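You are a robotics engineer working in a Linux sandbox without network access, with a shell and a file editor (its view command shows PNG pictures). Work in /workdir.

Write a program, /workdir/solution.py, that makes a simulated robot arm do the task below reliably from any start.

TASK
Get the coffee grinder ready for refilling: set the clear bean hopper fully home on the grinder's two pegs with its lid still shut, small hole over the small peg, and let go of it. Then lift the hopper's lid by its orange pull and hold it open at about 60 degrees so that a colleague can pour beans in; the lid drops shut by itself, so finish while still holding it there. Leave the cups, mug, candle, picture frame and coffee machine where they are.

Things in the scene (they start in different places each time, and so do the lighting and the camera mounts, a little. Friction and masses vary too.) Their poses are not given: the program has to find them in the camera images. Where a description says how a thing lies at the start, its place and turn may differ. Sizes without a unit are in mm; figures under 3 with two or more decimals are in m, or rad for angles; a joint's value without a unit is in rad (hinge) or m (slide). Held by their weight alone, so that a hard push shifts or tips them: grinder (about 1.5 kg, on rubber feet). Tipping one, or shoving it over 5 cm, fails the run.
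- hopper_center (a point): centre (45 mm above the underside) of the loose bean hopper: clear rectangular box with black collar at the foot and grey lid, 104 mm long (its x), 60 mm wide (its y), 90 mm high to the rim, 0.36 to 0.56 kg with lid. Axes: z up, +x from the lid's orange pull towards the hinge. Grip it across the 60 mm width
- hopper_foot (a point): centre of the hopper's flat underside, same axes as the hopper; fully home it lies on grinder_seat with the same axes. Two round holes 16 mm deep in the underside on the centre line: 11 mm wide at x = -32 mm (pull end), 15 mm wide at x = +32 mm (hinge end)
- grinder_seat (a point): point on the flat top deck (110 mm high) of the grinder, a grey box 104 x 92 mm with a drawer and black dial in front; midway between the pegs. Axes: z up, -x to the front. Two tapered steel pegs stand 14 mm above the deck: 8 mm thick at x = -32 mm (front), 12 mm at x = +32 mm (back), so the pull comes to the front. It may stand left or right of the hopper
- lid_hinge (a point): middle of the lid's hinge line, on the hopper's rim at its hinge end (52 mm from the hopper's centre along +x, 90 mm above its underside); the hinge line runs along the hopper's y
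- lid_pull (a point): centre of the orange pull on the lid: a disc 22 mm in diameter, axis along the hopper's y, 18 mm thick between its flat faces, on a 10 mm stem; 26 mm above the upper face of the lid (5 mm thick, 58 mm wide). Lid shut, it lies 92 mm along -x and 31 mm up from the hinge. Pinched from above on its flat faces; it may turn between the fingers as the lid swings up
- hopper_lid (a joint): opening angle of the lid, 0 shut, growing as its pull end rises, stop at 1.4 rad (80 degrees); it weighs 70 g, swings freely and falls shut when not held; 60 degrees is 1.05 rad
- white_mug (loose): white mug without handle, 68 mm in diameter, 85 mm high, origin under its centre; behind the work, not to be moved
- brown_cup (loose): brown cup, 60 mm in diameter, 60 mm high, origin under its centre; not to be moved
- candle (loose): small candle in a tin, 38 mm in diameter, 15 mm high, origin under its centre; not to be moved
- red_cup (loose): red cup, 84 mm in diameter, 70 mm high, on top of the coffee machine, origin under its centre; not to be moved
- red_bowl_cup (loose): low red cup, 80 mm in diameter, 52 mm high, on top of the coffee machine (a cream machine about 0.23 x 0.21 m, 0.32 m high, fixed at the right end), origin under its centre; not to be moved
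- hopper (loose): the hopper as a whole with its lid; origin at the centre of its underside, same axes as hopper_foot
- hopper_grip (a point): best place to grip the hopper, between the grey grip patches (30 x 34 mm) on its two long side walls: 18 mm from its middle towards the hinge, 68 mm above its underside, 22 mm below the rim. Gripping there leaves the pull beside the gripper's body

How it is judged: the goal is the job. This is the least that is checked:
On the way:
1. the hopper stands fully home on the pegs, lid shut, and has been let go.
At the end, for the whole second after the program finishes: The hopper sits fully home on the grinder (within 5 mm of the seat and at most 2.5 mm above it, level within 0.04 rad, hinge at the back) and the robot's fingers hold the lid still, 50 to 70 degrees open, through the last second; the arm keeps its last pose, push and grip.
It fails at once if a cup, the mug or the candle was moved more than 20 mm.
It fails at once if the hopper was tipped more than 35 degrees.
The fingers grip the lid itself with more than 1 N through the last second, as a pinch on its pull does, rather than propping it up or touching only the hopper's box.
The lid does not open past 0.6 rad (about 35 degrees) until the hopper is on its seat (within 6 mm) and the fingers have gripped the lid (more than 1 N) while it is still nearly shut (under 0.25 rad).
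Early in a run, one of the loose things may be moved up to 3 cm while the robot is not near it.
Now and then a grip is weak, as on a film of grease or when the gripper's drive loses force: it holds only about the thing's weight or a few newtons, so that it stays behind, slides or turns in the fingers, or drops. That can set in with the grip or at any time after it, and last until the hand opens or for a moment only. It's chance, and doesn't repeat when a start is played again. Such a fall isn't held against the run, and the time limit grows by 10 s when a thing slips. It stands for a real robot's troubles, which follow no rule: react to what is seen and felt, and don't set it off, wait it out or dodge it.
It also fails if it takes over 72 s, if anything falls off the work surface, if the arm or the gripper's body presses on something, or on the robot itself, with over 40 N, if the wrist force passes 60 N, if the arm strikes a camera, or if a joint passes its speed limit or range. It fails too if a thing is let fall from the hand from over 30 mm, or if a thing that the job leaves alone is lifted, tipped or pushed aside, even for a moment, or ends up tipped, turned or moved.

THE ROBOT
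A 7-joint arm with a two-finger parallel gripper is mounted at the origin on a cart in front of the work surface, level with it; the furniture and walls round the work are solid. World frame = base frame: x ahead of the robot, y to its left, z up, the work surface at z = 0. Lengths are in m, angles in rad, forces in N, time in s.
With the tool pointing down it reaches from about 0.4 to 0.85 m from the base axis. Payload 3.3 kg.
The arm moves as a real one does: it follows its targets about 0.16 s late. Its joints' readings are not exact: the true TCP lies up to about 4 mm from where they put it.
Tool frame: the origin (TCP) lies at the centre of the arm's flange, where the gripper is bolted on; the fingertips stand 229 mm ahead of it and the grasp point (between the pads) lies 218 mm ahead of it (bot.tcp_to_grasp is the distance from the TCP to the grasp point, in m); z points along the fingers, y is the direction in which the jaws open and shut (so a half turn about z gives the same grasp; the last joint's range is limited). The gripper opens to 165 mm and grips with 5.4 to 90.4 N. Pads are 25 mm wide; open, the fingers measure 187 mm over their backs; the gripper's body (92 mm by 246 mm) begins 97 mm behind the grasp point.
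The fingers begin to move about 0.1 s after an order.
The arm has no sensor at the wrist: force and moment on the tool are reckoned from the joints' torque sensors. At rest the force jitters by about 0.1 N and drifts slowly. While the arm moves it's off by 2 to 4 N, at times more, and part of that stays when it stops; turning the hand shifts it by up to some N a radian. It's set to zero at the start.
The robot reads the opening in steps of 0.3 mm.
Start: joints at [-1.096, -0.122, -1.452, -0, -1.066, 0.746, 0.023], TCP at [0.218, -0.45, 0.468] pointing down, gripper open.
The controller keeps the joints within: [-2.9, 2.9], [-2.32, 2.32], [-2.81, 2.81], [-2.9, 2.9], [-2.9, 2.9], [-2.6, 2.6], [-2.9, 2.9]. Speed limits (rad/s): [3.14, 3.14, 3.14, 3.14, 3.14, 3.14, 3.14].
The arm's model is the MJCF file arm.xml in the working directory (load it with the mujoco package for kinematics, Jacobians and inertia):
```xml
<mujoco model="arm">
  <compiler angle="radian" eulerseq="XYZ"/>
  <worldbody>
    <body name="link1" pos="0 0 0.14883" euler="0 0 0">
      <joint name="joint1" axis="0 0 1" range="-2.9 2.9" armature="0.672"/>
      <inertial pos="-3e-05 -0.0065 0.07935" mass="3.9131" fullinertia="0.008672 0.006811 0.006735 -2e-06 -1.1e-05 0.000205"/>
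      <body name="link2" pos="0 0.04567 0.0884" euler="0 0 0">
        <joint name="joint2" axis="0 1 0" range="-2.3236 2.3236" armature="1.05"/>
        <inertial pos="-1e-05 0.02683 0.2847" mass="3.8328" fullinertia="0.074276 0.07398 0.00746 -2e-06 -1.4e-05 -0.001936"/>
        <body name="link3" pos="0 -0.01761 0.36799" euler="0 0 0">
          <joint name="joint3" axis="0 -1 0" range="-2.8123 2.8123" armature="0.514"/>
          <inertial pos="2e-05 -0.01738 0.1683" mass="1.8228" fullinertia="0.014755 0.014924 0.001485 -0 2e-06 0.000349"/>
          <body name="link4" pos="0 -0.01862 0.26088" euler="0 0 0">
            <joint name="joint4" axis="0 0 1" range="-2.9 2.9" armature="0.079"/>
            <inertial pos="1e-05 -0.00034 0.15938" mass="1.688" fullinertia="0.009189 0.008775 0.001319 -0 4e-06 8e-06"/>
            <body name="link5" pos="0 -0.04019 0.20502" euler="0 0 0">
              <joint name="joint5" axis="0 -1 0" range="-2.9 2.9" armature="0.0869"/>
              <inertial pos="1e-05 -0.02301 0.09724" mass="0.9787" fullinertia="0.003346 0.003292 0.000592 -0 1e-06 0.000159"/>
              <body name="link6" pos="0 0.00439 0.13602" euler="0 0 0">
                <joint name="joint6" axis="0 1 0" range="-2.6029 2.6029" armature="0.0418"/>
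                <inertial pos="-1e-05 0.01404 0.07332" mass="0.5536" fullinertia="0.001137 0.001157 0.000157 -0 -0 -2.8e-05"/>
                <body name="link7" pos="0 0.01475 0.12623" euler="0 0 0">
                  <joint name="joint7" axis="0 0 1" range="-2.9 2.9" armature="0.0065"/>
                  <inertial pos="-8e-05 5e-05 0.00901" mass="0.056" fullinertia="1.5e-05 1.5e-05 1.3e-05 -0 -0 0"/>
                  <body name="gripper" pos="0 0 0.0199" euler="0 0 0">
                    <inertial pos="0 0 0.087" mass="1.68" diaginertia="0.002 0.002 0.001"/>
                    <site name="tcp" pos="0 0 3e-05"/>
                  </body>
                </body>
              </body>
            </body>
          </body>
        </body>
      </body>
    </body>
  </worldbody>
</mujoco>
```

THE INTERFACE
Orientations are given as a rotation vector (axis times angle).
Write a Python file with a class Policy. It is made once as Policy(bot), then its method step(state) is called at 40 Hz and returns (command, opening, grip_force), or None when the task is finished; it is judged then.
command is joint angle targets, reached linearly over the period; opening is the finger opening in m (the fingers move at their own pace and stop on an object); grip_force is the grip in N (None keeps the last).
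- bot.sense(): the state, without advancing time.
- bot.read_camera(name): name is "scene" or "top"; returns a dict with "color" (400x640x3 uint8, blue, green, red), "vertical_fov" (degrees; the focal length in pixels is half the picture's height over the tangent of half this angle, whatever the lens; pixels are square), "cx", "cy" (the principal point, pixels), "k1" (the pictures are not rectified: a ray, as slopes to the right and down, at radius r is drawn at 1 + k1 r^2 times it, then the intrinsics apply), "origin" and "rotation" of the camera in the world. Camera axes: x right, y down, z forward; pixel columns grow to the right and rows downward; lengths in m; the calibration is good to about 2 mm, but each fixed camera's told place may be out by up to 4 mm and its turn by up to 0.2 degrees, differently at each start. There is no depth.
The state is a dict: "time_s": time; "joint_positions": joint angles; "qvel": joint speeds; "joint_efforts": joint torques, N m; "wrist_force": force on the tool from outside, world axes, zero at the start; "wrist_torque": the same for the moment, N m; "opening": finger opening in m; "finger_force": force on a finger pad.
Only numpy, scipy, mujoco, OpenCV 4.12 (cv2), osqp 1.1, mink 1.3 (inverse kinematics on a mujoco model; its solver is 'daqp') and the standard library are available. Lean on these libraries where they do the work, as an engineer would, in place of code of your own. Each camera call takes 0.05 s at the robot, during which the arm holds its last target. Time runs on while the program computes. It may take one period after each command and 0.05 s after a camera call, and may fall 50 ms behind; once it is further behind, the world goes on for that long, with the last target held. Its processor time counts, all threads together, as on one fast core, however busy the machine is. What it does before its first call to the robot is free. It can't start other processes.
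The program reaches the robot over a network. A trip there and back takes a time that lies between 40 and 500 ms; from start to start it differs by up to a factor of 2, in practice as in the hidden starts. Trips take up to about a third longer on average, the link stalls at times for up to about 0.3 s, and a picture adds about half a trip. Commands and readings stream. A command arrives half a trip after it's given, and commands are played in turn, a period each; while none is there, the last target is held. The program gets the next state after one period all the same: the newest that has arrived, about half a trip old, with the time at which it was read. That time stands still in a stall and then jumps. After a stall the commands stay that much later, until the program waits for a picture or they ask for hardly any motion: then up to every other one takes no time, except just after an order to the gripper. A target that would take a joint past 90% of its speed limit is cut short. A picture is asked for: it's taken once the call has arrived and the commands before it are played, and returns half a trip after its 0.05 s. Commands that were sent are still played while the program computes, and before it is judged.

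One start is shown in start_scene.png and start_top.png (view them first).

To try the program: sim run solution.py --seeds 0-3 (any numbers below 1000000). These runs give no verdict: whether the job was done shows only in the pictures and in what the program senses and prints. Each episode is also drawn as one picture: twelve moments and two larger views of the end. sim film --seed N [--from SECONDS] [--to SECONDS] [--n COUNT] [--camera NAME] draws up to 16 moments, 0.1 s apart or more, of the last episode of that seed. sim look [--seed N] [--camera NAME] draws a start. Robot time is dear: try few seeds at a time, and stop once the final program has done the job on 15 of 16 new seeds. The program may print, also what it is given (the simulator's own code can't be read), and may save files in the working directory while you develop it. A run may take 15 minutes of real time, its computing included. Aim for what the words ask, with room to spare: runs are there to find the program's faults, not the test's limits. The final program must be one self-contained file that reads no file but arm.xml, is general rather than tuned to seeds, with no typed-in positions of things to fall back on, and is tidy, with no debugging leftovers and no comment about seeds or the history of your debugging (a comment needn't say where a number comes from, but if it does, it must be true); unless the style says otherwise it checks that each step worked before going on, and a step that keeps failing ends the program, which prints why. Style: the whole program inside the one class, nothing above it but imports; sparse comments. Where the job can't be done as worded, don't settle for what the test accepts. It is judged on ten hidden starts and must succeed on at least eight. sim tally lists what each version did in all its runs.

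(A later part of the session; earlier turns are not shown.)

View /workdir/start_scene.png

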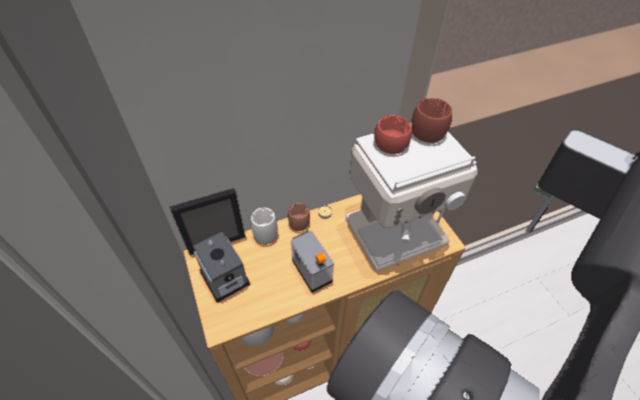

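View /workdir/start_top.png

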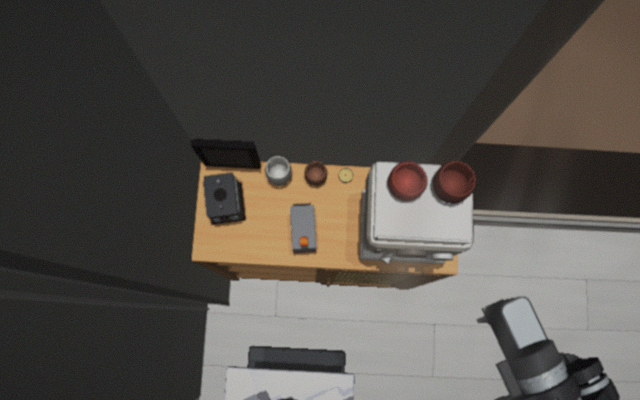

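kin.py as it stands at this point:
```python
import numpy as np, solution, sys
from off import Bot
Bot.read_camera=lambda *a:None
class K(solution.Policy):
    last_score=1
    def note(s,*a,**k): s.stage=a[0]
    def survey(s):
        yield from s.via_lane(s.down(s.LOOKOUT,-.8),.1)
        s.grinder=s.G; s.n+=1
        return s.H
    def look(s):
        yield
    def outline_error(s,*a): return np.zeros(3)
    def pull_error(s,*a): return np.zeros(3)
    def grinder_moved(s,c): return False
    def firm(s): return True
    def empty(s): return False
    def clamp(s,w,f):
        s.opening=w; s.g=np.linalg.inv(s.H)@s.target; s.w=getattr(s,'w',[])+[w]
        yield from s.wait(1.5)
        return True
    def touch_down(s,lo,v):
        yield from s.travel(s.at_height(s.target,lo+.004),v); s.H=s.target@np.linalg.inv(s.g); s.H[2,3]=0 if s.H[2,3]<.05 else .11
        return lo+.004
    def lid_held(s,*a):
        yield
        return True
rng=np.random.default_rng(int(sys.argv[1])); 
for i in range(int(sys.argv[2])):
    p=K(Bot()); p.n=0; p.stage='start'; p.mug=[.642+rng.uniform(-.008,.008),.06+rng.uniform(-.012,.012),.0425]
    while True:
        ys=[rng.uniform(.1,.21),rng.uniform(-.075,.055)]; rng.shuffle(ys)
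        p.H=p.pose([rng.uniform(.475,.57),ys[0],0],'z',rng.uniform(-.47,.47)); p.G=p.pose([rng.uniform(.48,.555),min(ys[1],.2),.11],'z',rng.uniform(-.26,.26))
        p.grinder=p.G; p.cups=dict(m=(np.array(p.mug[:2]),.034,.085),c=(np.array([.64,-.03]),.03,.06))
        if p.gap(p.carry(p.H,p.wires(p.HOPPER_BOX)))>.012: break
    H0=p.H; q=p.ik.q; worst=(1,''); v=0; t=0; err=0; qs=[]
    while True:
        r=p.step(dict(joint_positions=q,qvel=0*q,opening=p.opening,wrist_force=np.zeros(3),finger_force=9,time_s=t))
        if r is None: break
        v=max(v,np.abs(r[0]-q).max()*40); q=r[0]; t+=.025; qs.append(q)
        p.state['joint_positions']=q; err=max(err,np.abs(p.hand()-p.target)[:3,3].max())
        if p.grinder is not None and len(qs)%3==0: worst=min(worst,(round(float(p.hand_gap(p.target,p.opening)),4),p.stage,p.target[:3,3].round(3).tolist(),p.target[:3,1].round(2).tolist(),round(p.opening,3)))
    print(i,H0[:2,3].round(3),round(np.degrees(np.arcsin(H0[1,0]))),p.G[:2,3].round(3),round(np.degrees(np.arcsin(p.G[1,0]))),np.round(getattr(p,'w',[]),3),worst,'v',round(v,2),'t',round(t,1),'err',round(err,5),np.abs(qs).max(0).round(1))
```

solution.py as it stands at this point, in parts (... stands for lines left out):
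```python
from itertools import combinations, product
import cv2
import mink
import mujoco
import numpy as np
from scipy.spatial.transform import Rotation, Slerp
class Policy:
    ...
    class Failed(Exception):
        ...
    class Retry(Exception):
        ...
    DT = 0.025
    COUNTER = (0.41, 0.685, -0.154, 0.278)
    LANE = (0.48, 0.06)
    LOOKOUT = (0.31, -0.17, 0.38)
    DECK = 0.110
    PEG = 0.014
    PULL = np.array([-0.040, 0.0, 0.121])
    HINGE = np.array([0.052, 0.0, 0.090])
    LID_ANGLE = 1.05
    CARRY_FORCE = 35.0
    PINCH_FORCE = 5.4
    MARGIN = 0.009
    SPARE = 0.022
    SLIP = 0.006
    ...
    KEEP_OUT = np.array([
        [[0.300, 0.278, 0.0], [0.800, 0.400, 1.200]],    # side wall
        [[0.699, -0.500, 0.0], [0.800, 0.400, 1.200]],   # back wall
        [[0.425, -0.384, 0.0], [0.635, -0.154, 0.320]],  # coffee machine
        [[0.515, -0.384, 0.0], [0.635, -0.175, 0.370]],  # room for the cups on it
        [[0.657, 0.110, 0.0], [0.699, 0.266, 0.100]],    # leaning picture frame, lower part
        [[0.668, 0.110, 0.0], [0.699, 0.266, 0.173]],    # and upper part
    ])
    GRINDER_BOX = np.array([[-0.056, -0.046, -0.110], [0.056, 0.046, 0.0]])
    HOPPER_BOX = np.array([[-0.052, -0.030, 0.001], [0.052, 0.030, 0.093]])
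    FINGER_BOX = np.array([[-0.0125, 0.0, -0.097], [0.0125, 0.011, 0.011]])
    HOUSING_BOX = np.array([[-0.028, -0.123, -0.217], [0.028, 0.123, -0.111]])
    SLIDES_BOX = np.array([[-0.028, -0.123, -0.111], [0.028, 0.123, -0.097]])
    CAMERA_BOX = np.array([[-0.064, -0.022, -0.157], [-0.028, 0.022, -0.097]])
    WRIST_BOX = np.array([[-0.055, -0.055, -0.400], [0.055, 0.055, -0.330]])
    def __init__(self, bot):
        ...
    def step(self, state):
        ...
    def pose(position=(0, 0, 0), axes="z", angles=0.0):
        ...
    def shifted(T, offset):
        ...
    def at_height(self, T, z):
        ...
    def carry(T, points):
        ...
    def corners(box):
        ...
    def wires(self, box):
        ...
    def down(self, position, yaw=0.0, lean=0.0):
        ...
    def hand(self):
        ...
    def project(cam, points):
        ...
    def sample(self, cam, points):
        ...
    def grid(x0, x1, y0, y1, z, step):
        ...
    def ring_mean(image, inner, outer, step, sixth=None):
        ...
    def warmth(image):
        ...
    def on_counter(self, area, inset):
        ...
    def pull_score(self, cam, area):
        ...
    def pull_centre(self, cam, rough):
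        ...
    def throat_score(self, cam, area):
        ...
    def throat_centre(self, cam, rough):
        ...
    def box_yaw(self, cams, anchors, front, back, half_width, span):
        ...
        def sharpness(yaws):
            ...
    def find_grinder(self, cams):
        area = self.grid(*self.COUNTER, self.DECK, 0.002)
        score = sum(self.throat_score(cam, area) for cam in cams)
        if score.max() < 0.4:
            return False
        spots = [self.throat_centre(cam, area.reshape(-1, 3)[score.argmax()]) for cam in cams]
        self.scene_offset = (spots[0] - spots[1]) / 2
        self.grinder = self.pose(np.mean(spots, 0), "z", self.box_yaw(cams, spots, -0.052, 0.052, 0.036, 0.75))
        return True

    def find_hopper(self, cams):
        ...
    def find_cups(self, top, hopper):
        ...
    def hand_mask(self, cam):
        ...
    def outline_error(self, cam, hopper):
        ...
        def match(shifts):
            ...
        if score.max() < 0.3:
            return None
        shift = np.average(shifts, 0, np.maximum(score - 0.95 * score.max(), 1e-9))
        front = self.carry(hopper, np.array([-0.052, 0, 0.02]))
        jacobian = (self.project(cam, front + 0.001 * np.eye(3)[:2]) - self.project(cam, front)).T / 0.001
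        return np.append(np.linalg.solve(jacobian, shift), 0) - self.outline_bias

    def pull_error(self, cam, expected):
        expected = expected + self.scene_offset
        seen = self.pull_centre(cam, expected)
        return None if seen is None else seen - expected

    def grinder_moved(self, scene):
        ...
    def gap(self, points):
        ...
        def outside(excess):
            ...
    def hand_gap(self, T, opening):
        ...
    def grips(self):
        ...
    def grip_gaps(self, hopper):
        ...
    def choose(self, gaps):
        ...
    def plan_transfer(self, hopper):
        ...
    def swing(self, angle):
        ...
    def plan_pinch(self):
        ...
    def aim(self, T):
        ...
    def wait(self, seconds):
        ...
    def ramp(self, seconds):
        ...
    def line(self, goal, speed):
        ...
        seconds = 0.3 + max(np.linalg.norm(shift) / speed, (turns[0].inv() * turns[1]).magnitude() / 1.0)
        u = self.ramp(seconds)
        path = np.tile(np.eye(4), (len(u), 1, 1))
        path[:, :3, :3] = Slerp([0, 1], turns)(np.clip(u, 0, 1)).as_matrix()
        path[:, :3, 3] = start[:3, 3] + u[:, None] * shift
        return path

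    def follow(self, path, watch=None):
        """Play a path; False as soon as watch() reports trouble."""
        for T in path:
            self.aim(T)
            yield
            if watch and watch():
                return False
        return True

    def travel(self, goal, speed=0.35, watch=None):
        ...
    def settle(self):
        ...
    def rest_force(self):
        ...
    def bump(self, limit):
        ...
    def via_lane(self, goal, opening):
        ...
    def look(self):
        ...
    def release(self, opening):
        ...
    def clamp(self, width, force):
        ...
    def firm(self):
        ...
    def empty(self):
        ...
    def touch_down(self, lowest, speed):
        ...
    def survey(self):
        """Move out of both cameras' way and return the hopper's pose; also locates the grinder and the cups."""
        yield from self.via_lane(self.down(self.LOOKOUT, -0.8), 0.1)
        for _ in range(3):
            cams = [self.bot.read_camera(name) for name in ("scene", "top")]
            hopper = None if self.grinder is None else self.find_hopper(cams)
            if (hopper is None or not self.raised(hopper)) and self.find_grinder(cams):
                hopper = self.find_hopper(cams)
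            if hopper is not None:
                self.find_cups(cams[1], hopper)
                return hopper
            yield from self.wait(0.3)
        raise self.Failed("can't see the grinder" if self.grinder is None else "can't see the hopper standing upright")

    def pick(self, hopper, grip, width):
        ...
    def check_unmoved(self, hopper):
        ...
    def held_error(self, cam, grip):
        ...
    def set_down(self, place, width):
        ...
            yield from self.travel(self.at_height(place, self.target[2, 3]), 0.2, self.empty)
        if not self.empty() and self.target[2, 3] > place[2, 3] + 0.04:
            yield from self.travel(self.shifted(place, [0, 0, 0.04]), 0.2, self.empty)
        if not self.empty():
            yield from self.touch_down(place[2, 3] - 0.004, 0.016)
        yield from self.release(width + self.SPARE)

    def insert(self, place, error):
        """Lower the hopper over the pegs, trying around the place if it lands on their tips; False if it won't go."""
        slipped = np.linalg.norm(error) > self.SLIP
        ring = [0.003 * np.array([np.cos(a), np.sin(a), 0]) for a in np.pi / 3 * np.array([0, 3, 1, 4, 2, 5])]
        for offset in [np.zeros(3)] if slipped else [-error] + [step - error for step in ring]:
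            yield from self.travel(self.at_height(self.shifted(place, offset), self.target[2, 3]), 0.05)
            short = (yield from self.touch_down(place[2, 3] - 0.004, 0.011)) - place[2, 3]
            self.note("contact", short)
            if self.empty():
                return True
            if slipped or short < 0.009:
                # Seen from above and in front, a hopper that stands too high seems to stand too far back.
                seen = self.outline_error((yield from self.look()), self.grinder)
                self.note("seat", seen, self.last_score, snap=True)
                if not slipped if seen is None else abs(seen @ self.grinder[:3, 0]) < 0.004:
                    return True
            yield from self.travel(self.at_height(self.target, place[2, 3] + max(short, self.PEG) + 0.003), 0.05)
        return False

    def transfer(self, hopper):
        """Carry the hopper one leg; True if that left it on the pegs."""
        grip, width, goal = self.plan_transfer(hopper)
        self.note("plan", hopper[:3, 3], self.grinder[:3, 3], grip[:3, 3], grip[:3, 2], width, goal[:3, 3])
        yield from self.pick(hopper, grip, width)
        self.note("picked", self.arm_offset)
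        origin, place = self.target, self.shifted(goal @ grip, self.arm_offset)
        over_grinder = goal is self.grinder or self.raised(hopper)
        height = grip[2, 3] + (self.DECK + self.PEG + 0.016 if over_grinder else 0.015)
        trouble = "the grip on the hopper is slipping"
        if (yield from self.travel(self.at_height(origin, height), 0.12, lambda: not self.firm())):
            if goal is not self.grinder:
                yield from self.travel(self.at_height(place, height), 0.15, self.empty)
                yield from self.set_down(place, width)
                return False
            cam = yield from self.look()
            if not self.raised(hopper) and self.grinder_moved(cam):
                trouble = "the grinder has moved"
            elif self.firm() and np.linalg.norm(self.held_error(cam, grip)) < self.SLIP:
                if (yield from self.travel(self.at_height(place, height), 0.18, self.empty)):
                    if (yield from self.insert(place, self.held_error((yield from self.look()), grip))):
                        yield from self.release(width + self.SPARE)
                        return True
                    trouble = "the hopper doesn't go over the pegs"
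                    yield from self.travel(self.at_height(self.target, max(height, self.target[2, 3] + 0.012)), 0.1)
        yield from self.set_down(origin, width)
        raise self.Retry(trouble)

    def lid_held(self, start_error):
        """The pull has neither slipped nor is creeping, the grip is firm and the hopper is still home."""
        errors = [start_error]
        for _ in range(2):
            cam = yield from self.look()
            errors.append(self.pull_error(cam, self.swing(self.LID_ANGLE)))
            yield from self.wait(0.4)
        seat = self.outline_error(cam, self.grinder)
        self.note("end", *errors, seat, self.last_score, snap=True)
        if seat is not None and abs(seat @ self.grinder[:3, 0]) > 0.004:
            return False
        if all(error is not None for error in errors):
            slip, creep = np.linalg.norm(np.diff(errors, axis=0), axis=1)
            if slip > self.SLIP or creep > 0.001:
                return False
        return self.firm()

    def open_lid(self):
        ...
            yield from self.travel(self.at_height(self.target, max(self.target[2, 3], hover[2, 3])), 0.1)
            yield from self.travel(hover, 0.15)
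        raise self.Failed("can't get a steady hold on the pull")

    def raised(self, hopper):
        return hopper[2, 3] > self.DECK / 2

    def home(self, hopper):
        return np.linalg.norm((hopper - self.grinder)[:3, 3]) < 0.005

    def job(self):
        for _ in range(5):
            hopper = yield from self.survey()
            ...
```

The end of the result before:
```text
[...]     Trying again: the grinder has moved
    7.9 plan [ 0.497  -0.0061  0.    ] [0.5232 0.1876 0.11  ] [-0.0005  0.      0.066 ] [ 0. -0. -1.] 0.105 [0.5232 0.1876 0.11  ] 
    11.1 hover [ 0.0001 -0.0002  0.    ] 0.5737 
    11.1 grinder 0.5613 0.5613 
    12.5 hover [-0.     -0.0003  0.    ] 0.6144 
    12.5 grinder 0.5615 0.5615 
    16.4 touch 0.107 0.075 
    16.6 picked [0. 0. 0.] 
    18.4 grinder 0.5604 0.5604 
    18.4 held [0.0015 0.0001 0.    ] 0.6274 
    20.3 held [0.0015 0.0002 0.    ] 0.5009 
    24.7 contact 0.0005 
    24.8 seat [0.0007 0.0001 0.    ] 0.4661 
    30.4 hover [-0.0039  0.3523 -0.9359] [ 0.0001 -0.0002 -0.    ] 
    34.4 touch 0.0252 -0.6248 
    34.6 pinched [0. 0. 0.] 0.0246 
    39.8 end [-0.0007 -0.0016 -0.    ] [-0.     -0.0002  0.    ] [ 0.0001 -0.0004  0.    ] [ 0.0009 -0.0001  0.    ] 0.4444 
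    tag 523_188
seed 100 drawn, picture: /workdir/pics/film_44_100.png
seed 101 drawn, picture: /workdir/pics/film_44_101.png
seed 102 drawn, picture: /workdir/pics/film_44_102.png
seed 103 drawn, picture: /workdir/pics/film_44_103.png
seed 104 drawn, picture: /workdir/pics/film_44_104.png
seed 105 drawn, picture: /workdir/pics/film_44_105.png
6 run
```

```bash
cd /workdir; python - <<'E'
s=open('solution.py').read()
i=s.index("    def insert"); j=s.index("    def transfer")
s=s[:i]+'''    def insert(self, place, error):
        """Lower the hopper over the pegs, trying around the place if it lands on their tips; False if it won't go."""
        # A large error means that the hopper hangs low or askew in the fingers rather than off to one side.
        size = np.linalg.norm(error)
        ring = [0.003 * np.array([np.cos(a), np.sin(a), 0]) - error for a in np.pi / 3 * np.array([0, 3, 1, 4, 2, 5])]
        offsets = [-error] + ring
        if size > 0.003:
            offsets.insert(1, np.zeros(3))
        if size > 0.008:
            offsets = [np.zeros(3)]
        for offset in offsets:
            yield from self.travel(self.at_height(self.shifted(place, offset), self.target[2, 3]), 0.05)
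            short = (yield from self.touch_down(place[2, 3] - 0.004, 0.011)) - place[2, 3]
            self.note("contact", short)
            if self.empty():
                return True
            if short < 0.009 or size > 0.003:
                if self.looks_home((yield from self.look()), if_hidden=short < 0.009):
                    return True
            yield from self.travel(self.at_height(self.target, place[2, 3] + max(short, self.PEG) + 0.003), 0.05)
        return False

'''+s[j:]
s=s.replace('''    def pull_error(self''','''    def looks_home(self, cam, if_hidden):
        """Seen from above and in front, a hopper that stands too high seems to stand too far back."""
        error = self.outline_error(cam, self.grinder)
        self.note("seat", error, self.last_score, snap=True)
        return if_hidden if error is None else abs(error @ self.grinder[:3, 0]) < 0.004

    def pull_error(self''')
i=s.index("        seat = self.outline_error(cam, self.grinder)"); j=s.index("        if all(error is not None")
s=s[:i]+'        self.note("end", *errors, snap=True)\n'+s[j:]
s=s.replace("                return False\n        return self.firm()\n","                return False\n        return self.firm() and self.looks_home(cam, if_hidden=True)\n")
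open('solution.py','w').write(s)
E
cat > inj.py <<'E'

Dev = Policy
class Policy(Dev):
    def __init__(s,bot):
        s.seen={}; s.cnt=0; s.faults=[list(f) for f in FAULTS]; super().__init__(bot)
    def note(s,name,*a,**k):
        s.seen.setdefault(name,[]).append(s.cnt); super().note(name,*a,**k)
    def insert(s,place,error):
        if MISS and 'contact' not in s.seen: place=s.shifted(place,MISS)
        return (yield from super().insert(place,error))
    def plan_transfer(s,h):
        g,w,goal=super().plan_transfer(h)
        if RELAY and 'picked' not in s.seen: goal=s.pose([.48,h[1,3],0])
        return g,w,goal
    def step(s,st):
        s.cnt+=1; r=super().step(st)
        if r is None: return r
        for name,idx,delay,n in s.faults:
            if len(s.seen.get(name,[]))>idx and 0<=s.cnt-s.seen[name][idx]-delay*40<n:
                return r[0],max(r[1],r[1]+.0075) if r[1]<st['opening'] else r[1],r[2]
        return r
E
t(){ (cat solution.py devtail.py inj.py; echo "FAULTS=$2; MISS=$3; RELAY=$4") > fault.py; sim run fault.py --seeds $1 | grep -v "grinder [-0]" | sed 's/| F.*\] w/| w/' | cut -c 1-170; }
t 102 "[('picked',0,0,60),('pinched',0,1.3,20)]" None 0; t 101 "[('picked',0,.7,30)]" "[.002,-.0045,0]" 0; t 103 "[('held',0,.9,3)]" None 0
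```

```text
seed 102: ran (65.96 s, 0.49 s of it while the program computed)
  peaks (forces smoothed over 0.04 s; joint_speed as a share of its limit): {'wrist_N': 13.72, 'joint_speed': 0.63}
  printed:
    1.5 plan [ 0.491  -0.0449  0.    ] [0.4904 0.1229 0.11  ] [-0.0005  0.      0.066 ] [ 0. -0. -1.] 0.105 [0.4904 0.1229 0.11  ] | w 0.1001 ff 0.0
    4.9 hover [-0.0211 -0.0042  0.    ] 0.6245 | w 0.1271 ff 0.0
    Trying again: the hopper has moved
    8.1 plan [ 0.4698 -0.0498  0.    ] [0.4904 0.1231 0.11  ] [-0.0005  0.      0.066 ] [ 0. -0. -1.] 0.105 [0.4904 0.1231 0.11  ] | w 0.1001 ff 0.0
    11.4 hover [0.0002 0.0007 0.    ] 0.6363 | w 0.1271 ff 0.0
    12.7 hover [0.0004 0.0001 0.    ] 0.6764 | w 0.1271 ff 0.0
    16.6 touch 0.1076 0.7468 | w 0.1066 ff 0.5
    17.9 picked [0.0013 0.0002 0.    ] | w 0.1054 ff 34.9
    Trying again: the grip on the hopper is slipping
    22.6 plan [ 0.4697 -0.0498  0.    ] [0.4903 0.123  0.11  ] [-0.0005  0.      0.066 ] [ 0. -0. -1.] 0.105 [0.4903 0.123  0.11  ] | w 0.1001 ff 0.0
    26.1 hover [0.0003 0.0006 0.    ] 0.6357 | w 0.1271 ff 0.0
    27.4 hover [0.0004 0.     0.    ] 0.6755 | w 0.1271 ff 0.0
    31.3 touch 0.107 -0.7254 | w 0.106 ff 5.5
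    32.7 picked [0.0003 0.     0.    ] | w 0.1054 ff 34.9
    34.5 held [-0.0002 -0.0006  0.    ] 0.7564 | w 0.1054 ff 34.9
    36.5 held [-0.0004 -0.0013  0.    ] 0.6568 | w 0.1054 ff 34.9
    41.0 contact 0.0004 | w 0.1054 ff 34.9
    41.0 seat [0.0007 0.0001 0.    ] 0.6443 | w 0.1054 ff 34.9
    46.1 hover [ 0. -0. -1.] [ 0.0008 -0.0002 -0.    ] | w 0.036 ff 0.0
    50.1 touch 0.0202 1.0929 | w 0.0192 ff 0.5
    51.4 pinched [0.0004 0.0011 0.    ] 0.018 | w 0.018 ff 5.4
    Trying again: no steady hold on the pull
    55.5 hover [ 0. -0. -1.] [ 0.0008 -0.001  -0.    ] | w 0.036 ff 0.0
    59.7 touch 0.019 -0.357 | w 0.018 ff 5.4
    59.8 pinched [0.0004 0.0011 0.    ] 0.018 | w 0.018 ff 5.4
    64.2 end [ 0.0003 -0.0011 -0.    ] [-0.0018 -0.0003  0.    ] [-0.0016 -0.0003  0.    ] | w 0.018 ff 5.4
    64.2 seat [-0.0001  0.0002  0.    ] 0.4613 | w 0.018 ff 5.4
    tag 490_123
seed 102 drawn, picture: /workdir/pics/film_45_102.png
1 run
seed 101: ran (57.65 s, 0.56 s of it while the program computed)
  peaks (forces smoothed over 0.04 s; joint_speed as a share of its limit): {'wrist_N': 12.8, 'joint_speed': 0.62}
  printed:
    1.6 plan [0.5496 0.2114 0.    ] [0.494  0.0114 0.11  ] [-0.0005  0.      0.082 ] [ 0. -0. -1.] 0.105 [0.494  0.0114 0.11  ] | w 0.1001 ff 0.0
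    4.9 hover [-0.0234 -0.0157  0.    ] 0.6757 | w 0.1271 ff 0.0
    Trying again: the hopper has moved
    8.2 plan [0.5257 0.1958 0.    ] [0.494  0.0115 0.11  ] [-0.0005  0.      0.066 ] [ 0. -0. -1.] 0.105 [0.494  0.0115 0.11  ] | w 0.1001 ff 0.0
    11.5 hover [0.0005 0.     0.    ] 0.654 | w 0.1271 ff 0.0
    12.9 hover [ 0.0006 -0.0003  0.    ] 0.6688 | w 0.1271 ff 0.0
    16.8 touch 0.1076 1.2751 | w 0.1066 ff 0.2
    18.1 picked [0.0013 0.0002 0.    ] | w 0.1054 ff 34.9
    Trying again: the grip on the hopper is slipping
    22.3 plan [0.5098 0.2127 0.    ] [0.494  0.0115 0.11  ] [-0.0005  0.      0.066 ] [ 0.      0.0998 -0.995 ] 0.105 [0.494  0.0115 0.11  ] | w 0.1001 ff 0.0
    25.7 hover [0.0009 0.0001 0.    ] 0.6532 | w 0.1271 ff 0.0
    27.1 hover [0.0008 0.0003 0.    ] 0.6679 | w 0.1271 ff 0.0
    31.3 touch 0.107 0.3169 | w 0.106 ff 5.5
    31.6 picked [0.0013 0.0002 0.    ] | w 0.1054 ff 34.9
    33.6 held [ 0.0007 -0.0009  0.    ] 0.7212 | w 0.1054 ff 34.9
    36.1 held [ 0.0008 -0.0002  0.    ] 0.6071 | w 0.1054 ff 34.9
    40.7 contact 0.0007 | w 0.1051 ff 34.9
    41.7 seat [ 0.0016 -0.0028  0.    ] 0.6087 | w 0.1051 ff 35.0
    47.0 hover [ 0.  0. -1.] [ 0.0007 -0.0012 -0.    ] | w 0.036 ff 0.0
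    50.9 touch 0.0202 -0.8038 | w 0.0192 ff 0.4
    51.8 pinched [ 0.0014 -0.0009  0.    ] 0.018 | w 0.018 ff 5.4
    56.0 end [ 0.0001 -0.0046 -0.    ] [-0.0014 -0.0037  0.    ] [-0.0013 -0.0037  0.    ] | w 0.018 ff 5.4
    56.0 seat [ 0.0004 -0.0022  0.    ] 0.5687 | w 0.018 ff 5.4
    tag 494_11
seed 101 drawn, picture: /workdir/pics/film_46_101.png
1 run
seed 103: ran (37.48 s, 0.41 s of it while the program computed)
  peaks (forces smoothed over 0.04 s; joint_speed as a share of its limit): {'wrist_N': 5.74, 'joint_speed': 0.72}
  printed:
    1.6 plan [0.5117 0.1072 0.    ] [ 0.5275 -0.0668  0.11  ] [-0.0005  0.      0.066 ] [ 0. -0. -1.] 0.105 [ 0.5275 -0.0668  0.11  ] | w 0.1001 ff 0.0
    4.9 hover [ 0.0007 -0.0003  0.    ] 0.6891 | w 0.1271 ff 0.0
    Trying again: the grinder has moved
    8.1 plan [0.5118 0.1072 0.    ] [ 0.5434 -0.046   0.11  ] [-0.0005  0.      0.066 ] [ 0. -0. -1.] 0.105 [ 0.5434 -0.046   0.11  ] | w 0.1001 ff 0.0
    11.4 hover [ 0.0007 -0.0001  0.    ] 0.6894 | w 0.1271 ff 0.0
    12.6 hover [ 0.0007 -0.0003  0.    ] 0.7664 | w 0.1271 ff 0.0
    16.2 touch 0.111 0.8189 | w 0.11 ff 0.3
    17.6 picked [ 0.003  -0.0005  0.    ] | w 0.1051 ff 35.0
    19.6 held [0.     0.0002 0.    ] 0.8102 | w 0.1051 ff 35.0
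    Trying again: the grip on the hopper is slipping
    27.3 hover [ 0.0218 -0.1177 -0.9928] [ 0.0004 -0.001  -0.    ] | w 0.0384 ff 0.0
    31.3 touch 0.0218 -0.7563 | w 0.0208 ff 0.5
    31.5 pinched [ 0.003  -0.0005  0.    ] 0.0205 | w 0.0198 ff 5.4
    35.8 end [ 0.0005 -0.0052 -0.    ] [-0.0024 -0.0043  0.    ] [-0.0023 -0.0043  0.    ] | w 0.0198 ff 5.4
    35.8 seat [-0.0005 -0.      0.    ] 0.5514 | w 0.0198 ff 5.4
    tag 543_-46
seed 103 drawn, picture: /workdir/pics/film_47_103.png
1 run
```

```bash
cd /workdir; t(){ (cat solution.py devtail.py inj.py; echo "FAULTS=$2; MISS=$3; RELAY=$4") > fault.py; sim run fault.py --seeds $1 | grep -v "grinder [-0]\|hover" | sed 's/| F.*\] w/| w/' | cut -c 1-150; }
t 104 "[]" "[-.0065,.001,0]" 1; t 105 "[('held',1,1.3,60)]" "[.012,0,0]" 0; t 100 "[('picked',0,.8,2)]" None 0
```

```text
seed 104: ran (58.78 s, 0.57 s of it while the program computed)
  peaks (forces smoothed over 0.04 s; joint_speed as a share of its limit): {'wrist_N': 12.57, 'joint_speed': 0.72}
  printed:
    1.6 plan [ 0.5236 -0.0442  0.    ] [0.5683 0.1646 0.11  ] [-0.0005  0.      0.066 ] [ 0.      0.1987 -0.9801] 0.105 [ 0.48   -0.0442  0.    ] | w 
    Trying again: the grinder has moved
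    8.1 plan [ 0.5236 -0.0442  0.    ] [0.5611 0.1439 0.11  ] [-0.0005  0.      0.066 ] [ 0. -0. -1.] 0.105 [ 0.48   -0.0442  0.    ] | w 0.1001 ff 0.
    15.7 touch 0.116 0.7925 | w 0.115 ff 0.5
    16.8 picked [ 0.0055 -0.0008  0.    ] | w 0.1054 ff 35.0
    23.7 plan [ 0.4801 -0.0435  0.    ] [0.5611 0.1441 0.11  ] [-0.0005  0.      0.066 ] [ 0. -0. -1.] 0.105 [0.5611 0.1441 0.11  ] | w 0.1001 ff 0.0
    31.8 touch 0.1073 0.6955 | w 0.1063 ff 2.3
    33.4 picked [ 0.0066 -0.0007  0.    ] | w 0.1054 ff 34.9
    35.2 held [ 0.0014 -0.0006  0.    ] 0.7504 | w 0.1054 ff 34.8
    37.2 held [ 0.0011 -0.0002  0.    ] 0.6685 | w 0.1054 ff 34.8
    42.0 contact 0.001 | w 0.1054 ff 34.8
    43.0 seat [-0.0027  0.0014  0.    ] 0.6435 | w 0.1054 ff 34.9
    52.1 touch 0.0224 0.7443 | w 0.0214 ff 0.4
    53.0 pinched [0.0069 0.0005 0.0001] 0.0199 | w 0.0192 ff 5.4
    57.2 end [-0.0021  0.0008 -0.    ] [-0.0038  0.0015  0.    ] [-0.0036  0.0016  0.    ] | w 0.0192 ff 5.4
    57.2 seat [-0.0024  0.0012  0.    ] 0.5107 | w 0.0192 ff 5.4
    tag 561_144
seed 104 drawn, picture: /workdir/pics/film_48_104.png
1 run
seed 105: ran (47.52 s, 0.81 s of it while the program computed)
  peaks (forces smoothed over 0.04 s; joint_speed as a share of its limit): {'wrist_N': 18.06, 'joint_speed': 0.68}
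  printed:
    1.6 plan [ 0.497  -0.0061  0.    ] [0.5272 0.2039 0.11  ] [-0.0005  0.      0.066 ] [ 0. -0. -1.] 0.105 [0.5272 0.2039 0.11  ] | w 0.1001 ff 0.0
    Trying again: the grinder has moved
    7.8 plan [ 0.497  -0.0061  0.    ] [0.5232 0.1876 0.11  ] [-0.0005  0.      0.066 ] [ 0. -0. -1.] 0.105 [0.5232 0.1876 0.11  ] | w 0.1001 ff 0.0
    16.2 touch 0.107 -0.1782 | w 0.106 ff 5.4
    16.4 picked [0. 0. 0.] | w 0.1054 ff 34.9
    18.2 held [0.0016 0.     0.    ] 0.6245 | w 0.1054 ff 34.9
    20.2 held [0.0017 0.0001 0.    ] 0.5023 | w 0.1054 ff 34.9
    21.9 contact 0.0313 | w 0.1073 ff 0.0
    Trying again: the hopper isn't home on the pegs
    29.7 plan [0.4982 0.2271 0.1033] [0.5232 0.1876 0.11  ] [0.018 0.    0.068] [ 0.  0. -1.] 0.06 [0.5   0.066 0.   ] | w 0.1001 ff 0.0
    Trying again: the hand met something on its way to the hopper
    36.3 plan [0.4974 0.2273 0.1018] [0.5232 0.1876 0.11  ] [0.018 0.    0.068] [ 0.  0. -1.] 0.06 [0.5   0.066 0.   ] | w 0.1001 ff 0.0
    Trying again: the hand met something on its way to the hopper
    42.8 plan [0.4975 0.2273 0.1014] [0.5232 0.1876 0.11  ] [0.018 0.    0.068] [ 0.  0. -1.] 0.06 [0.5   0.066 0.   ] | w 0.1001 ff 0.0
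    Trying again: the hand met something on its way to the hopper
    Giving up: the hand met something on its way to the hopper
    tag 523_188
seed 105 drawn, picture: /workdir/pics/film_49_105.png
1 run
seed 100: ran (24.63 s, 0.39 s of it while the program computed)
  peaks (forces smoothed over 0.04 s; joint_speed as a share of its limit): {'wrist_N': 7.33, 'joint_speed': 0.57}
  printed:
    1.6 plan [ 0.554  -0.0199  0.    ] [0.5372 0.1474 0.11  ] [-0.0005  0.      0.082 ] [ 0. -0. -1.] 0.105 [0.5372 0.1474 0.11  ] | w 0.1001 ff 0.0
    Trying again: the grinder has moved
    8.2 plan [ 0.554  -0.0198  0.    ] [0.5177 0.1555 0.11  ] [-0.0005  0.      0.082 ] [ 0. -0. -1.] 0.105 [0.5177 0.1555 0.11  ] | w 0.1001 ff 0.0
    15.9 touch 0.1117 1.1602 | w 0.1107 ff 0.4
    17.1 picked [0.0032 0.0008 0.    ] | w 0.1054 ff 35.0
    Trying again: the grip on the hopper is slipping
    Giving up: can't see the hopper standing upright
    tag 518_156
seed 100 drawn, picture: /workdir/pics/film_50_100.png
1 run
```

View /workdir/pics/film_49_105.png

View /workdir/pics/film_50_100.png

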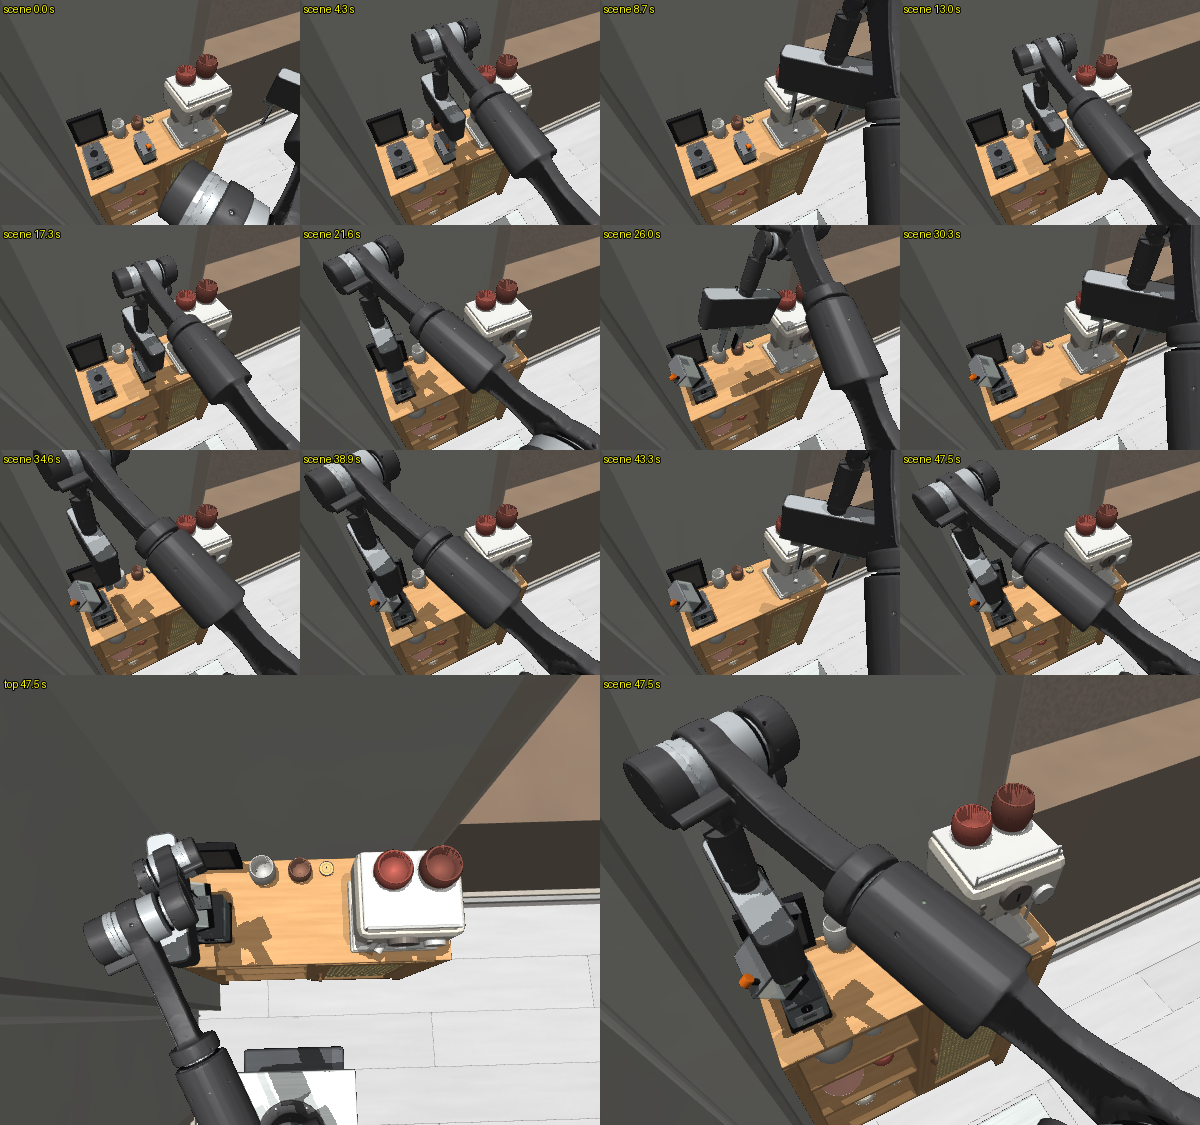

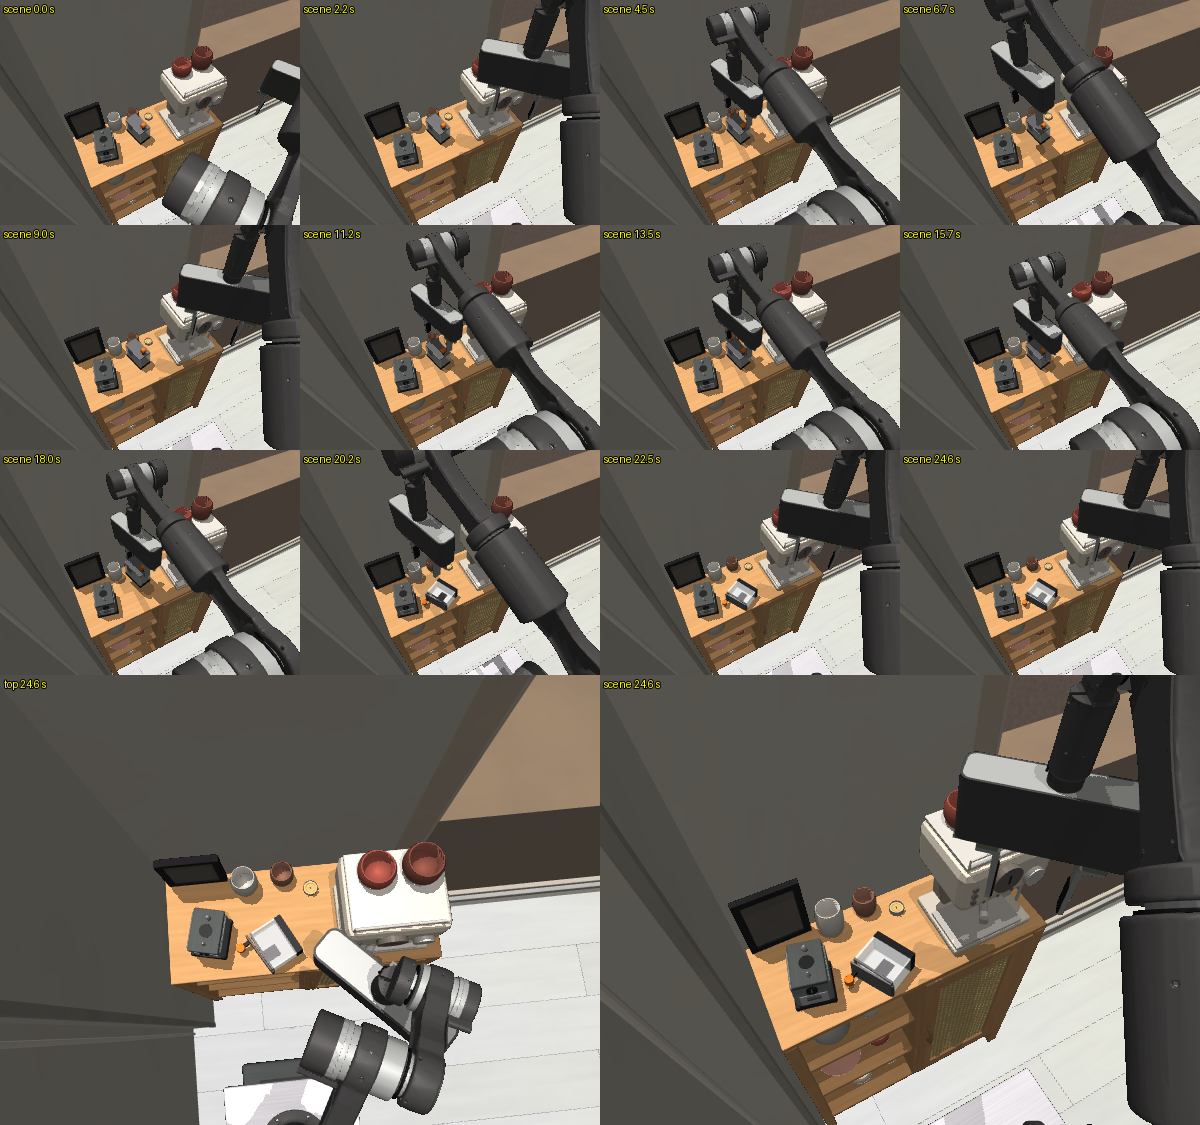

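```bash
cd /workdir; python - <<'E'
s=open('solution.py').read()
def rep(a,b):
    global s
    assert a in s,a
    s=s.replace(a,b)
i=s.index("        origin, place = self.target"); j=s.index("    def lid_held")
s=s[:i]+'''        origin, place = self.target, self.shifted(goal @ grip, self.arm_offset)
        over_grinder = goal is self.grinder or self.raised(hopper)
        above = self.at_height(place, grip[2, 3] + (self.DECK + self.PEG + 0.016 if over_grinder else 0.02))

        # Check the grip just off the ground, where a slip does no harm.
        yield from self.travel(self.shifted(origin, [0, 0, 0.018]), 0.06)
        cam = yield from self.look()
        trouble = "the grip on the hopper is slipping"
        if not self.raised(hopper) and self.grinder_moved(cam):
            trouble = "the grinder has moved"
        elif self.firm() and (self.raised(hopper) or np.linalg.norm(self.held_error(cam, grip)) < self.SLIP):
            if (yield from self.follow(self.hop(above), self.empty)):
                if goal is not self.grinder:
                    yield from self.set_down(place, width)
                    return False
                if (yield from self.insert(place, self.held_error((yield from self.look()), grip))):
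                    yield from self.release(width + self.SPARE)
                    return True
                trouble = "the hopper doesn't go over the pegs"
                yield from self.travel(self.at_height(self.target, max(above[2, 3], self.target[2, 3] + 0.012)), 0.1)
        yield from self.set_down(origin, width)
        raise self.Retry(trouble)

'''+s[j:]
rep('''    def follow(self''','''    def hop(self, goal):
        """Straight up to the goal's height and, as the rise ends, across to it."""
        rise = self.line(self.at_height(self.target, goal[2, 3]), 0.18)[:, 2, 3]
        across = self.line(self.at_height(goal, self.target[2, 3]), 0.2)
        path = np.concatenate([np.tile(self.target, (round(0.7 * len(rise)), 1, 1)), across])
        path[:, 2, 3] = np.pad(rise, (0, len(path) - len(rise)), "edge")
        return path

    def follow(self''')
rep("ring = [0.003 *","ring = [0.006 *")
rep('''            if hopper is not None:
                self.find_cups''','''            if hopper is not None and (not self.raised(hopper) or self.upright_on_deck(hopper)):
                self.find_cups''')
rep('''    def home(self''','''    def upright_on_deck(self, hopper):
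        local = np.linalg.inv(self.grinder) @ hopper
        return np.linalg.norm(local[:2, 3]) < 0.02 and local[2, 3] > -0.004 and abs(local[1, 0]) < 0.3

    def home(self''')
open('solution.py','w').write(s)
k=open('kin.py').read()
k=k.replace("    print(i,H0","    print('hg',round(hg,4),end=' ')\n    print(i,H0").replace("qs=[]\n","qs=[]; hg=1; W=p.wires(p.HOPPER_BOX)\n").replace("        if p.grinder is not None and","""        if p.stage=='held' and p.target[2,3]<.2 and abs(p.target[1,3]-p.G[1,3])>.02 or p.stage=='held' and abs(p.target[1,3]-p.G[1,3])>.02:
            p.GRINDER_BOX=p.GRINDER_BOX+[[0,0,0],[0,0,.014]]; hg=min(hg,p.gap(p.carry(p.target@np.linalg.inv(p.g),W))); del p.GRINDER_BOX
        if p.grinder is not None and""")
open('kin.py','w').write(k)
E
python kin.py 2 80 > k.txt; grep "(0.00[0-4]\|Giv\|Try\|Err" k.txt| cut -c 1-170; cut -d' ' -f2 k.txt | sort | head -4; grep -o " v [0-9.]*" k.txt | sort | tail -1
t(){ (cat solution.py devtail.py inj.py; echo "FAULTS=$2; MISS=$3; RELAY=$4") > fault.py; sim run fault.py --seeds $1 | grep -v "grinder [-0]\|hover" | sed 's/| F.*\] w/| w/' | cut -c 1-150; }
t 105 "[]" "[.007,.008,0]" 0; cat solution.py devtail.py > dev.py; sim run dev.py --seeds 110-115 | grep -v "grinder [-0]\|hover\|touch\|pinched\|drawn" | cut -c 1-170 | sed 's/| F.*//'
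```

```text
Giving up: the hand has no room to grip the hopper
Giving up: the hand has no room to grip the hopper
0.0155
0.017
0.017
0.017
 v 2.41
seed 105: stopped at 72.00 s: out of time (72.0 s, 0.7 s of it while the program computed)
  peaks (forces smoothed over 0.04 s; joint_speed as a share of its limit): {'wrist_N': 15.75, 'joint_speed': 0.68}
  printed:
    1.6 plan [ 0.497  -0.0061  0.    ] [0.5272 0.2039 0.11  ] [-0.0005  0.      0.066 ] [ 0. -0. -1.] 0.105 [0.5272 0.2039 0.11  ] | w 0.1001 ff 0.0
    Trying again: the grinder has moved
    7.9 plan [ 0.497  -0.0061  0.    ] [0.5232 0.1876 0.11  ] [-0.0005  0.      0.066 ] [ 0. -0. -1.] 0.105 [0.5232 0.1876 0.11  ] | w 0.1001 ff 0.0
    16.4 touch 0.107 0.0712 | w 0.106 ff 5.4
    16.6 picked [0. 0. 0.] | w 0.1054 ff 34.9
    17.5 held [0.0008 0.0004 0.    ] 0.6366 | w 0.1054 ff 34.9
    20.1 held [0.0015 0.0003 0.    ] 0.5037 | w 0.1054 ff 34.9
    23.8 contact 0.0142 | w 0.1054 ff 34.9
    26.4 contact 0.0142 | w 0.1054 ff 34.9
    29.0 contact 0.0139 | w 0.1054 ff 34.9
    31.2 contact 0.014 | w 0.1054 ff 34.9
    34.1 contact 0.0084 | w 0.1054 ff 34.9
    35.1 seat [0.0049 0.0009 0.    ] 0.4768 | w 0.1054 ff 34.9
    38.1 contact 0.014 | w 0.1054 ff 35.0
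    40.6 contact 0.0141 | w 0.1054 ff 35.0
    Trying again: the hopper doesn't go over the pegs
    50.9 plan [ 0.498  -0.0066  0.    ] [0.5232 0.1877 0.11  ] [-0.0005  0.      0.066 ] [ 0. -0. -1.] 0.105 [0.5232 0.1877 0.11  ] | w 0.1001 ff 0.0
    59.1 touch 0.107 0.3734 | w 0.106 ff 3.8
    59.4 picked [0. 0. 0.] | w 0.1054 ff 34.9
    60.4 held [0.0009 0.0003 0.    ] 0.6352 | w 0.1054 ff 34.9
    62.9 held [0.0015 0.0003 0.    ] 0.5017 | w 0.1054 ff 34.9
    67.1 contact 0.0004 | w 0.1054 ff 34.9
    67.2 seat [0.0007 0.     0.    ] 0.4681 | w 0.1054 ff 34.9
    tag 523_188
seed 105 drawn, picture: /workdir/pics/film_51_105.png
1 run
seed 110: ran (44.43 s, 0.97 s of it while the program computed)
  peaks (forces smoothed over 0.04 s; joint_speed as a share of its limit): {'wrist_N': 30.68, 'joint_speed': 0.57}
  printed:
    1.6 plan [0.5633 0.1681 0.    ] [ 0.4836 -0.0558  0.11  ] [-0.0005  0.      0.082 ] [ 0. -0. -1.] 0.105 [ 0.4836 -0.0558  0.11  ] 
    Trying again: the grinder has moved
    8.2 plan [0.5633 0.1681 0.    ] [ 0.4709 -0.0767  0.11  ] [-0.0005  0.      0.082 ] [ 0. -0. -1.] 0.105 [ 0.4709 -0.0767  0.11  ] 
    Trying again: the hand met something on its way to the hopper
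    17.5 plan [0.5633 0.1681 0.    ] [ 0.471  -0.0765  0.11  ] [-0.0005  0.      0.082 ] [ 0. -0. -1.] 0.105 [ 0.471  -0.0765  0.11  ] 
    Trying again: the hand met something on its way to the hopper
    27.1 plan [0.5633 0.1681 0.    ] [ 0.471  -0.0767  0.11  ] [-0.0005  0.      0.082 ] [ 0. -0. -1.] 0.105 [ 0.471  -0.0767  0.11  ] 
    Trying again: the hand met something on its way to the hopper
    36.7 plan [0.5633 0.1681 0.    ] [ 0.471  -0.0767  0.11  ] [-0.0005  0.      0.082 ] [ 0. -0. -1.] 0.105 [ 0.471  -0.0767  0.11  ] 
    Trying again: the hand met something on its way to the hopper
    Giving up: the hand met something on its way to the hopper
    tag 471_-77
seed 111: ran (42.94 s, 0.45 s of it while the program computed)
  peaks (forces smoothed over 0.04 s; joint_speed as a share of its limit): {'wrist_N': 12.69, 'joint_speed': 0.54}
  printed:
    1.6 plan [ 0.5107 -0.0478  0.    ] [0.4788 0.1733 0.11  ] [-0.0005  0.      0.066 ] [ 0. -0. -1.] 0.105 [0.4788 0.1733 0.11  ] 
    Trying again: the grinder has moved
    8.1 plan [ 0.5106 -0.0478  0.    ] [0.5045 0.1657 0.11  ] [-0.0005  0.      0.066 ] [ 0. -0. -1.] 0.105 [0.5045 0.1657 0.11  ] 
    17.3 picked [ 0.0036  0.0016 -0.    ] 
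    18.2 held [-0.     -0.0004  0.    ] 0.769 
    21.1 held [ 0.002  -0.0021  0.    ] 0.5875 
    25.5 contact 0.0003 
    26.5 seat [ 0.0008 -0.0004  0.    ] 0.5732 
    41.2 end [-0.0013 -0.0016  0.    ] [-0.0048 -0.0005  0.    ] [-0.0047 -0.0006  0.    ] 
    41.2 seat [ 0.0003 -0.0001  0.    ] 0.5515 
    tag 505_166
seed 112: stopped at 72.00 s: out of time (72.0 s, 0.57 s of it while the program computed)
  peaks (forces smoothed over 0.04 s; joint_speed as a share of its limit): {'wrist_N': 14.24, 'joint_speed': 0.71}
  printed:
    1.6 plan [ 0.5127 -0.0124  0.    ] [0.5252 0.1659 0.11  ] [-0.0005  0.      0.066 ] [ 0. -0. -1.] 0.105 [0.5252 0.1659 0.11  ] 
    Trying again: the grinder has moved
    7.9 plan [ 0.5127 -0.0124  0.    ] [0.553  0.1718 0.11  ] [-0.0005  0.      0.066 ] [ 0. -0. -1.] 0.105 [0.553  0.1718 0.11  ] 
    17.7 picked [-0.0012  0.0001  0.    ] 
    18.6 held [-0.0014 -0.      0.    ] 0.5604 
    21.3 held [-0.0009  0.0013  0.    ] 0.4113 
    25.2 contact 0.0006 
    25.3 seat [-0.0253 -0.0015  0.    ] 0.3649 
    28.6 contact 0.0141 
    31.1 contact 0.0141 
    33.4 contact 0.0137 
    35.8 contact 0.0141 
    39.6 contact 0.0013 
    40.6 seat [-0.0233  0.0079  0.    ] 0.3724 
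    43.8 contact 0.0143 
    Trying again: the hopper doesn't go over the pegs
    53.8 plan [ 0.5117 -0.0135  0.    ] [0.5531 0.172  0.11  ] [-0.0005  0.      0.066 ] [ 0. -0. -1.] 0.105 [0.5531 0.172  0.11  ] 
    63.2 picked [ 0.0003 -0.     -0.    ] 
    64.1 held [ 0.0002 -0.0001  0.    ] 0.5666 
    66.7 held [0.0005 0.0006 0.    ] 0.4066 
    71.3 contact 0.0005 
    71.5 seat [-0.0004 -0.0062  0.    ] 0.3657 
seed 113: ran (41.56 s, 0.35 s of it while the program computed)
  peaks (forces smoothed over 0.04 s; joint_speed as a share of its limit): {'wrist_N': 14.08, 'joint_speed': 0.72}
  printed:
    1.6 plan [0.5215 0.0071 0.    ] [0.501 0.134 0.11 ] [0.008 0.    0.068] [ 0.  0. -1.] 0.06 [0.501 0.134 0.11 ] 
    Trying again: the grinder has moved
    8.3 plan [0.5215 0.0071 0.    ] [0.5166 0.1524 0.11  ] [-0.0005  0.      0.066 ] [ 0. -0. -1.] 0.105 [0.5166 0.1524 0.11  ] 
    17.3 picked [0. 0. 0.] 
    18.3 held [0.0003 0.0002 0.    ] 0.7597 
    20.7 held [0.0001 0.0014 0.    ] 0.6556 
    25.5 contact 0.0003 
    25.6 seat [ 0.0003 -0.0001  0.    ] 0.5922 
    39.8 end [-0.0003 -0.0042 -0.    ] [-0.0013 -0.0036  0.    ] [-0.0013 -0.0036  0.    ] 
    39.8 seat [-0.0004 -0.001   0.    ] 0.5335 
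    tag 517_152
seed 114: ran (39.08 s, 0.36 s of it while the program computed)
  peaks (forces smoothed over 0.04 s; joint_speed as a share of its limit): {'wrist_N': 10.28, 'joint_speed': 0.32}
  printed:
    1.6 plan [0.5122 0.145  0.    ] [0.484  0.0243 0.11  ] [0.018 0.    0.068] [ 0.  0. -1.] 0.06 [0.484  0.0243 0.11  ] 
    Trying again: the grinder has moved
    8.1 plan [0.5122 0.1451 0.    ] [0.5094 0.0233 0.11  ] [0.018 0.    0.068] [ 0.  0. -1.] 0.06 [0.5094 0.0233 0.11  ] 
    17.6 picked [0.0003 0.0018 0.    ] 
    18.6 held [-0.      0.0004  0.    ] 0.6652 
    20.9 held [0.0005 0.0034 0.    ] 0.6681 
    24.9 contact 0.0002 
    25.0 seat [ 0.0003 -0.0003  0.    ] 0.6491 
    37.4 end [-0.0005 -0.0065  0.    ] [-0.003  -0.0055  0.    ] [-0.0029 -0.0055  0.    ] 
    37.4 seat [-0.0001 -0.0005  0.    ] 0.5231 
    tag 509_23
seed 115: ran (10.5 s, 0.51 s of it while the program computed)
  peaks (forces smoothed over 0.04 s; joint_speed as a share of its limit): {'wrist_N': 3.95, 'joint_speed': 0.63}
  printed:
    1.6 plan [0.4962 0.1846 0.    ] [ 0.512  -0.0778  0.11  ] [-0.0005  0.      0.066 ] [ 0. -0. -1.] 0.105 [ 0.512  -0.0778  0.11  ] 
    Trying again: the grinder has moved
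    Giving up: the hand has no room to grip the hopper
    tag 505_-93
6 run
```

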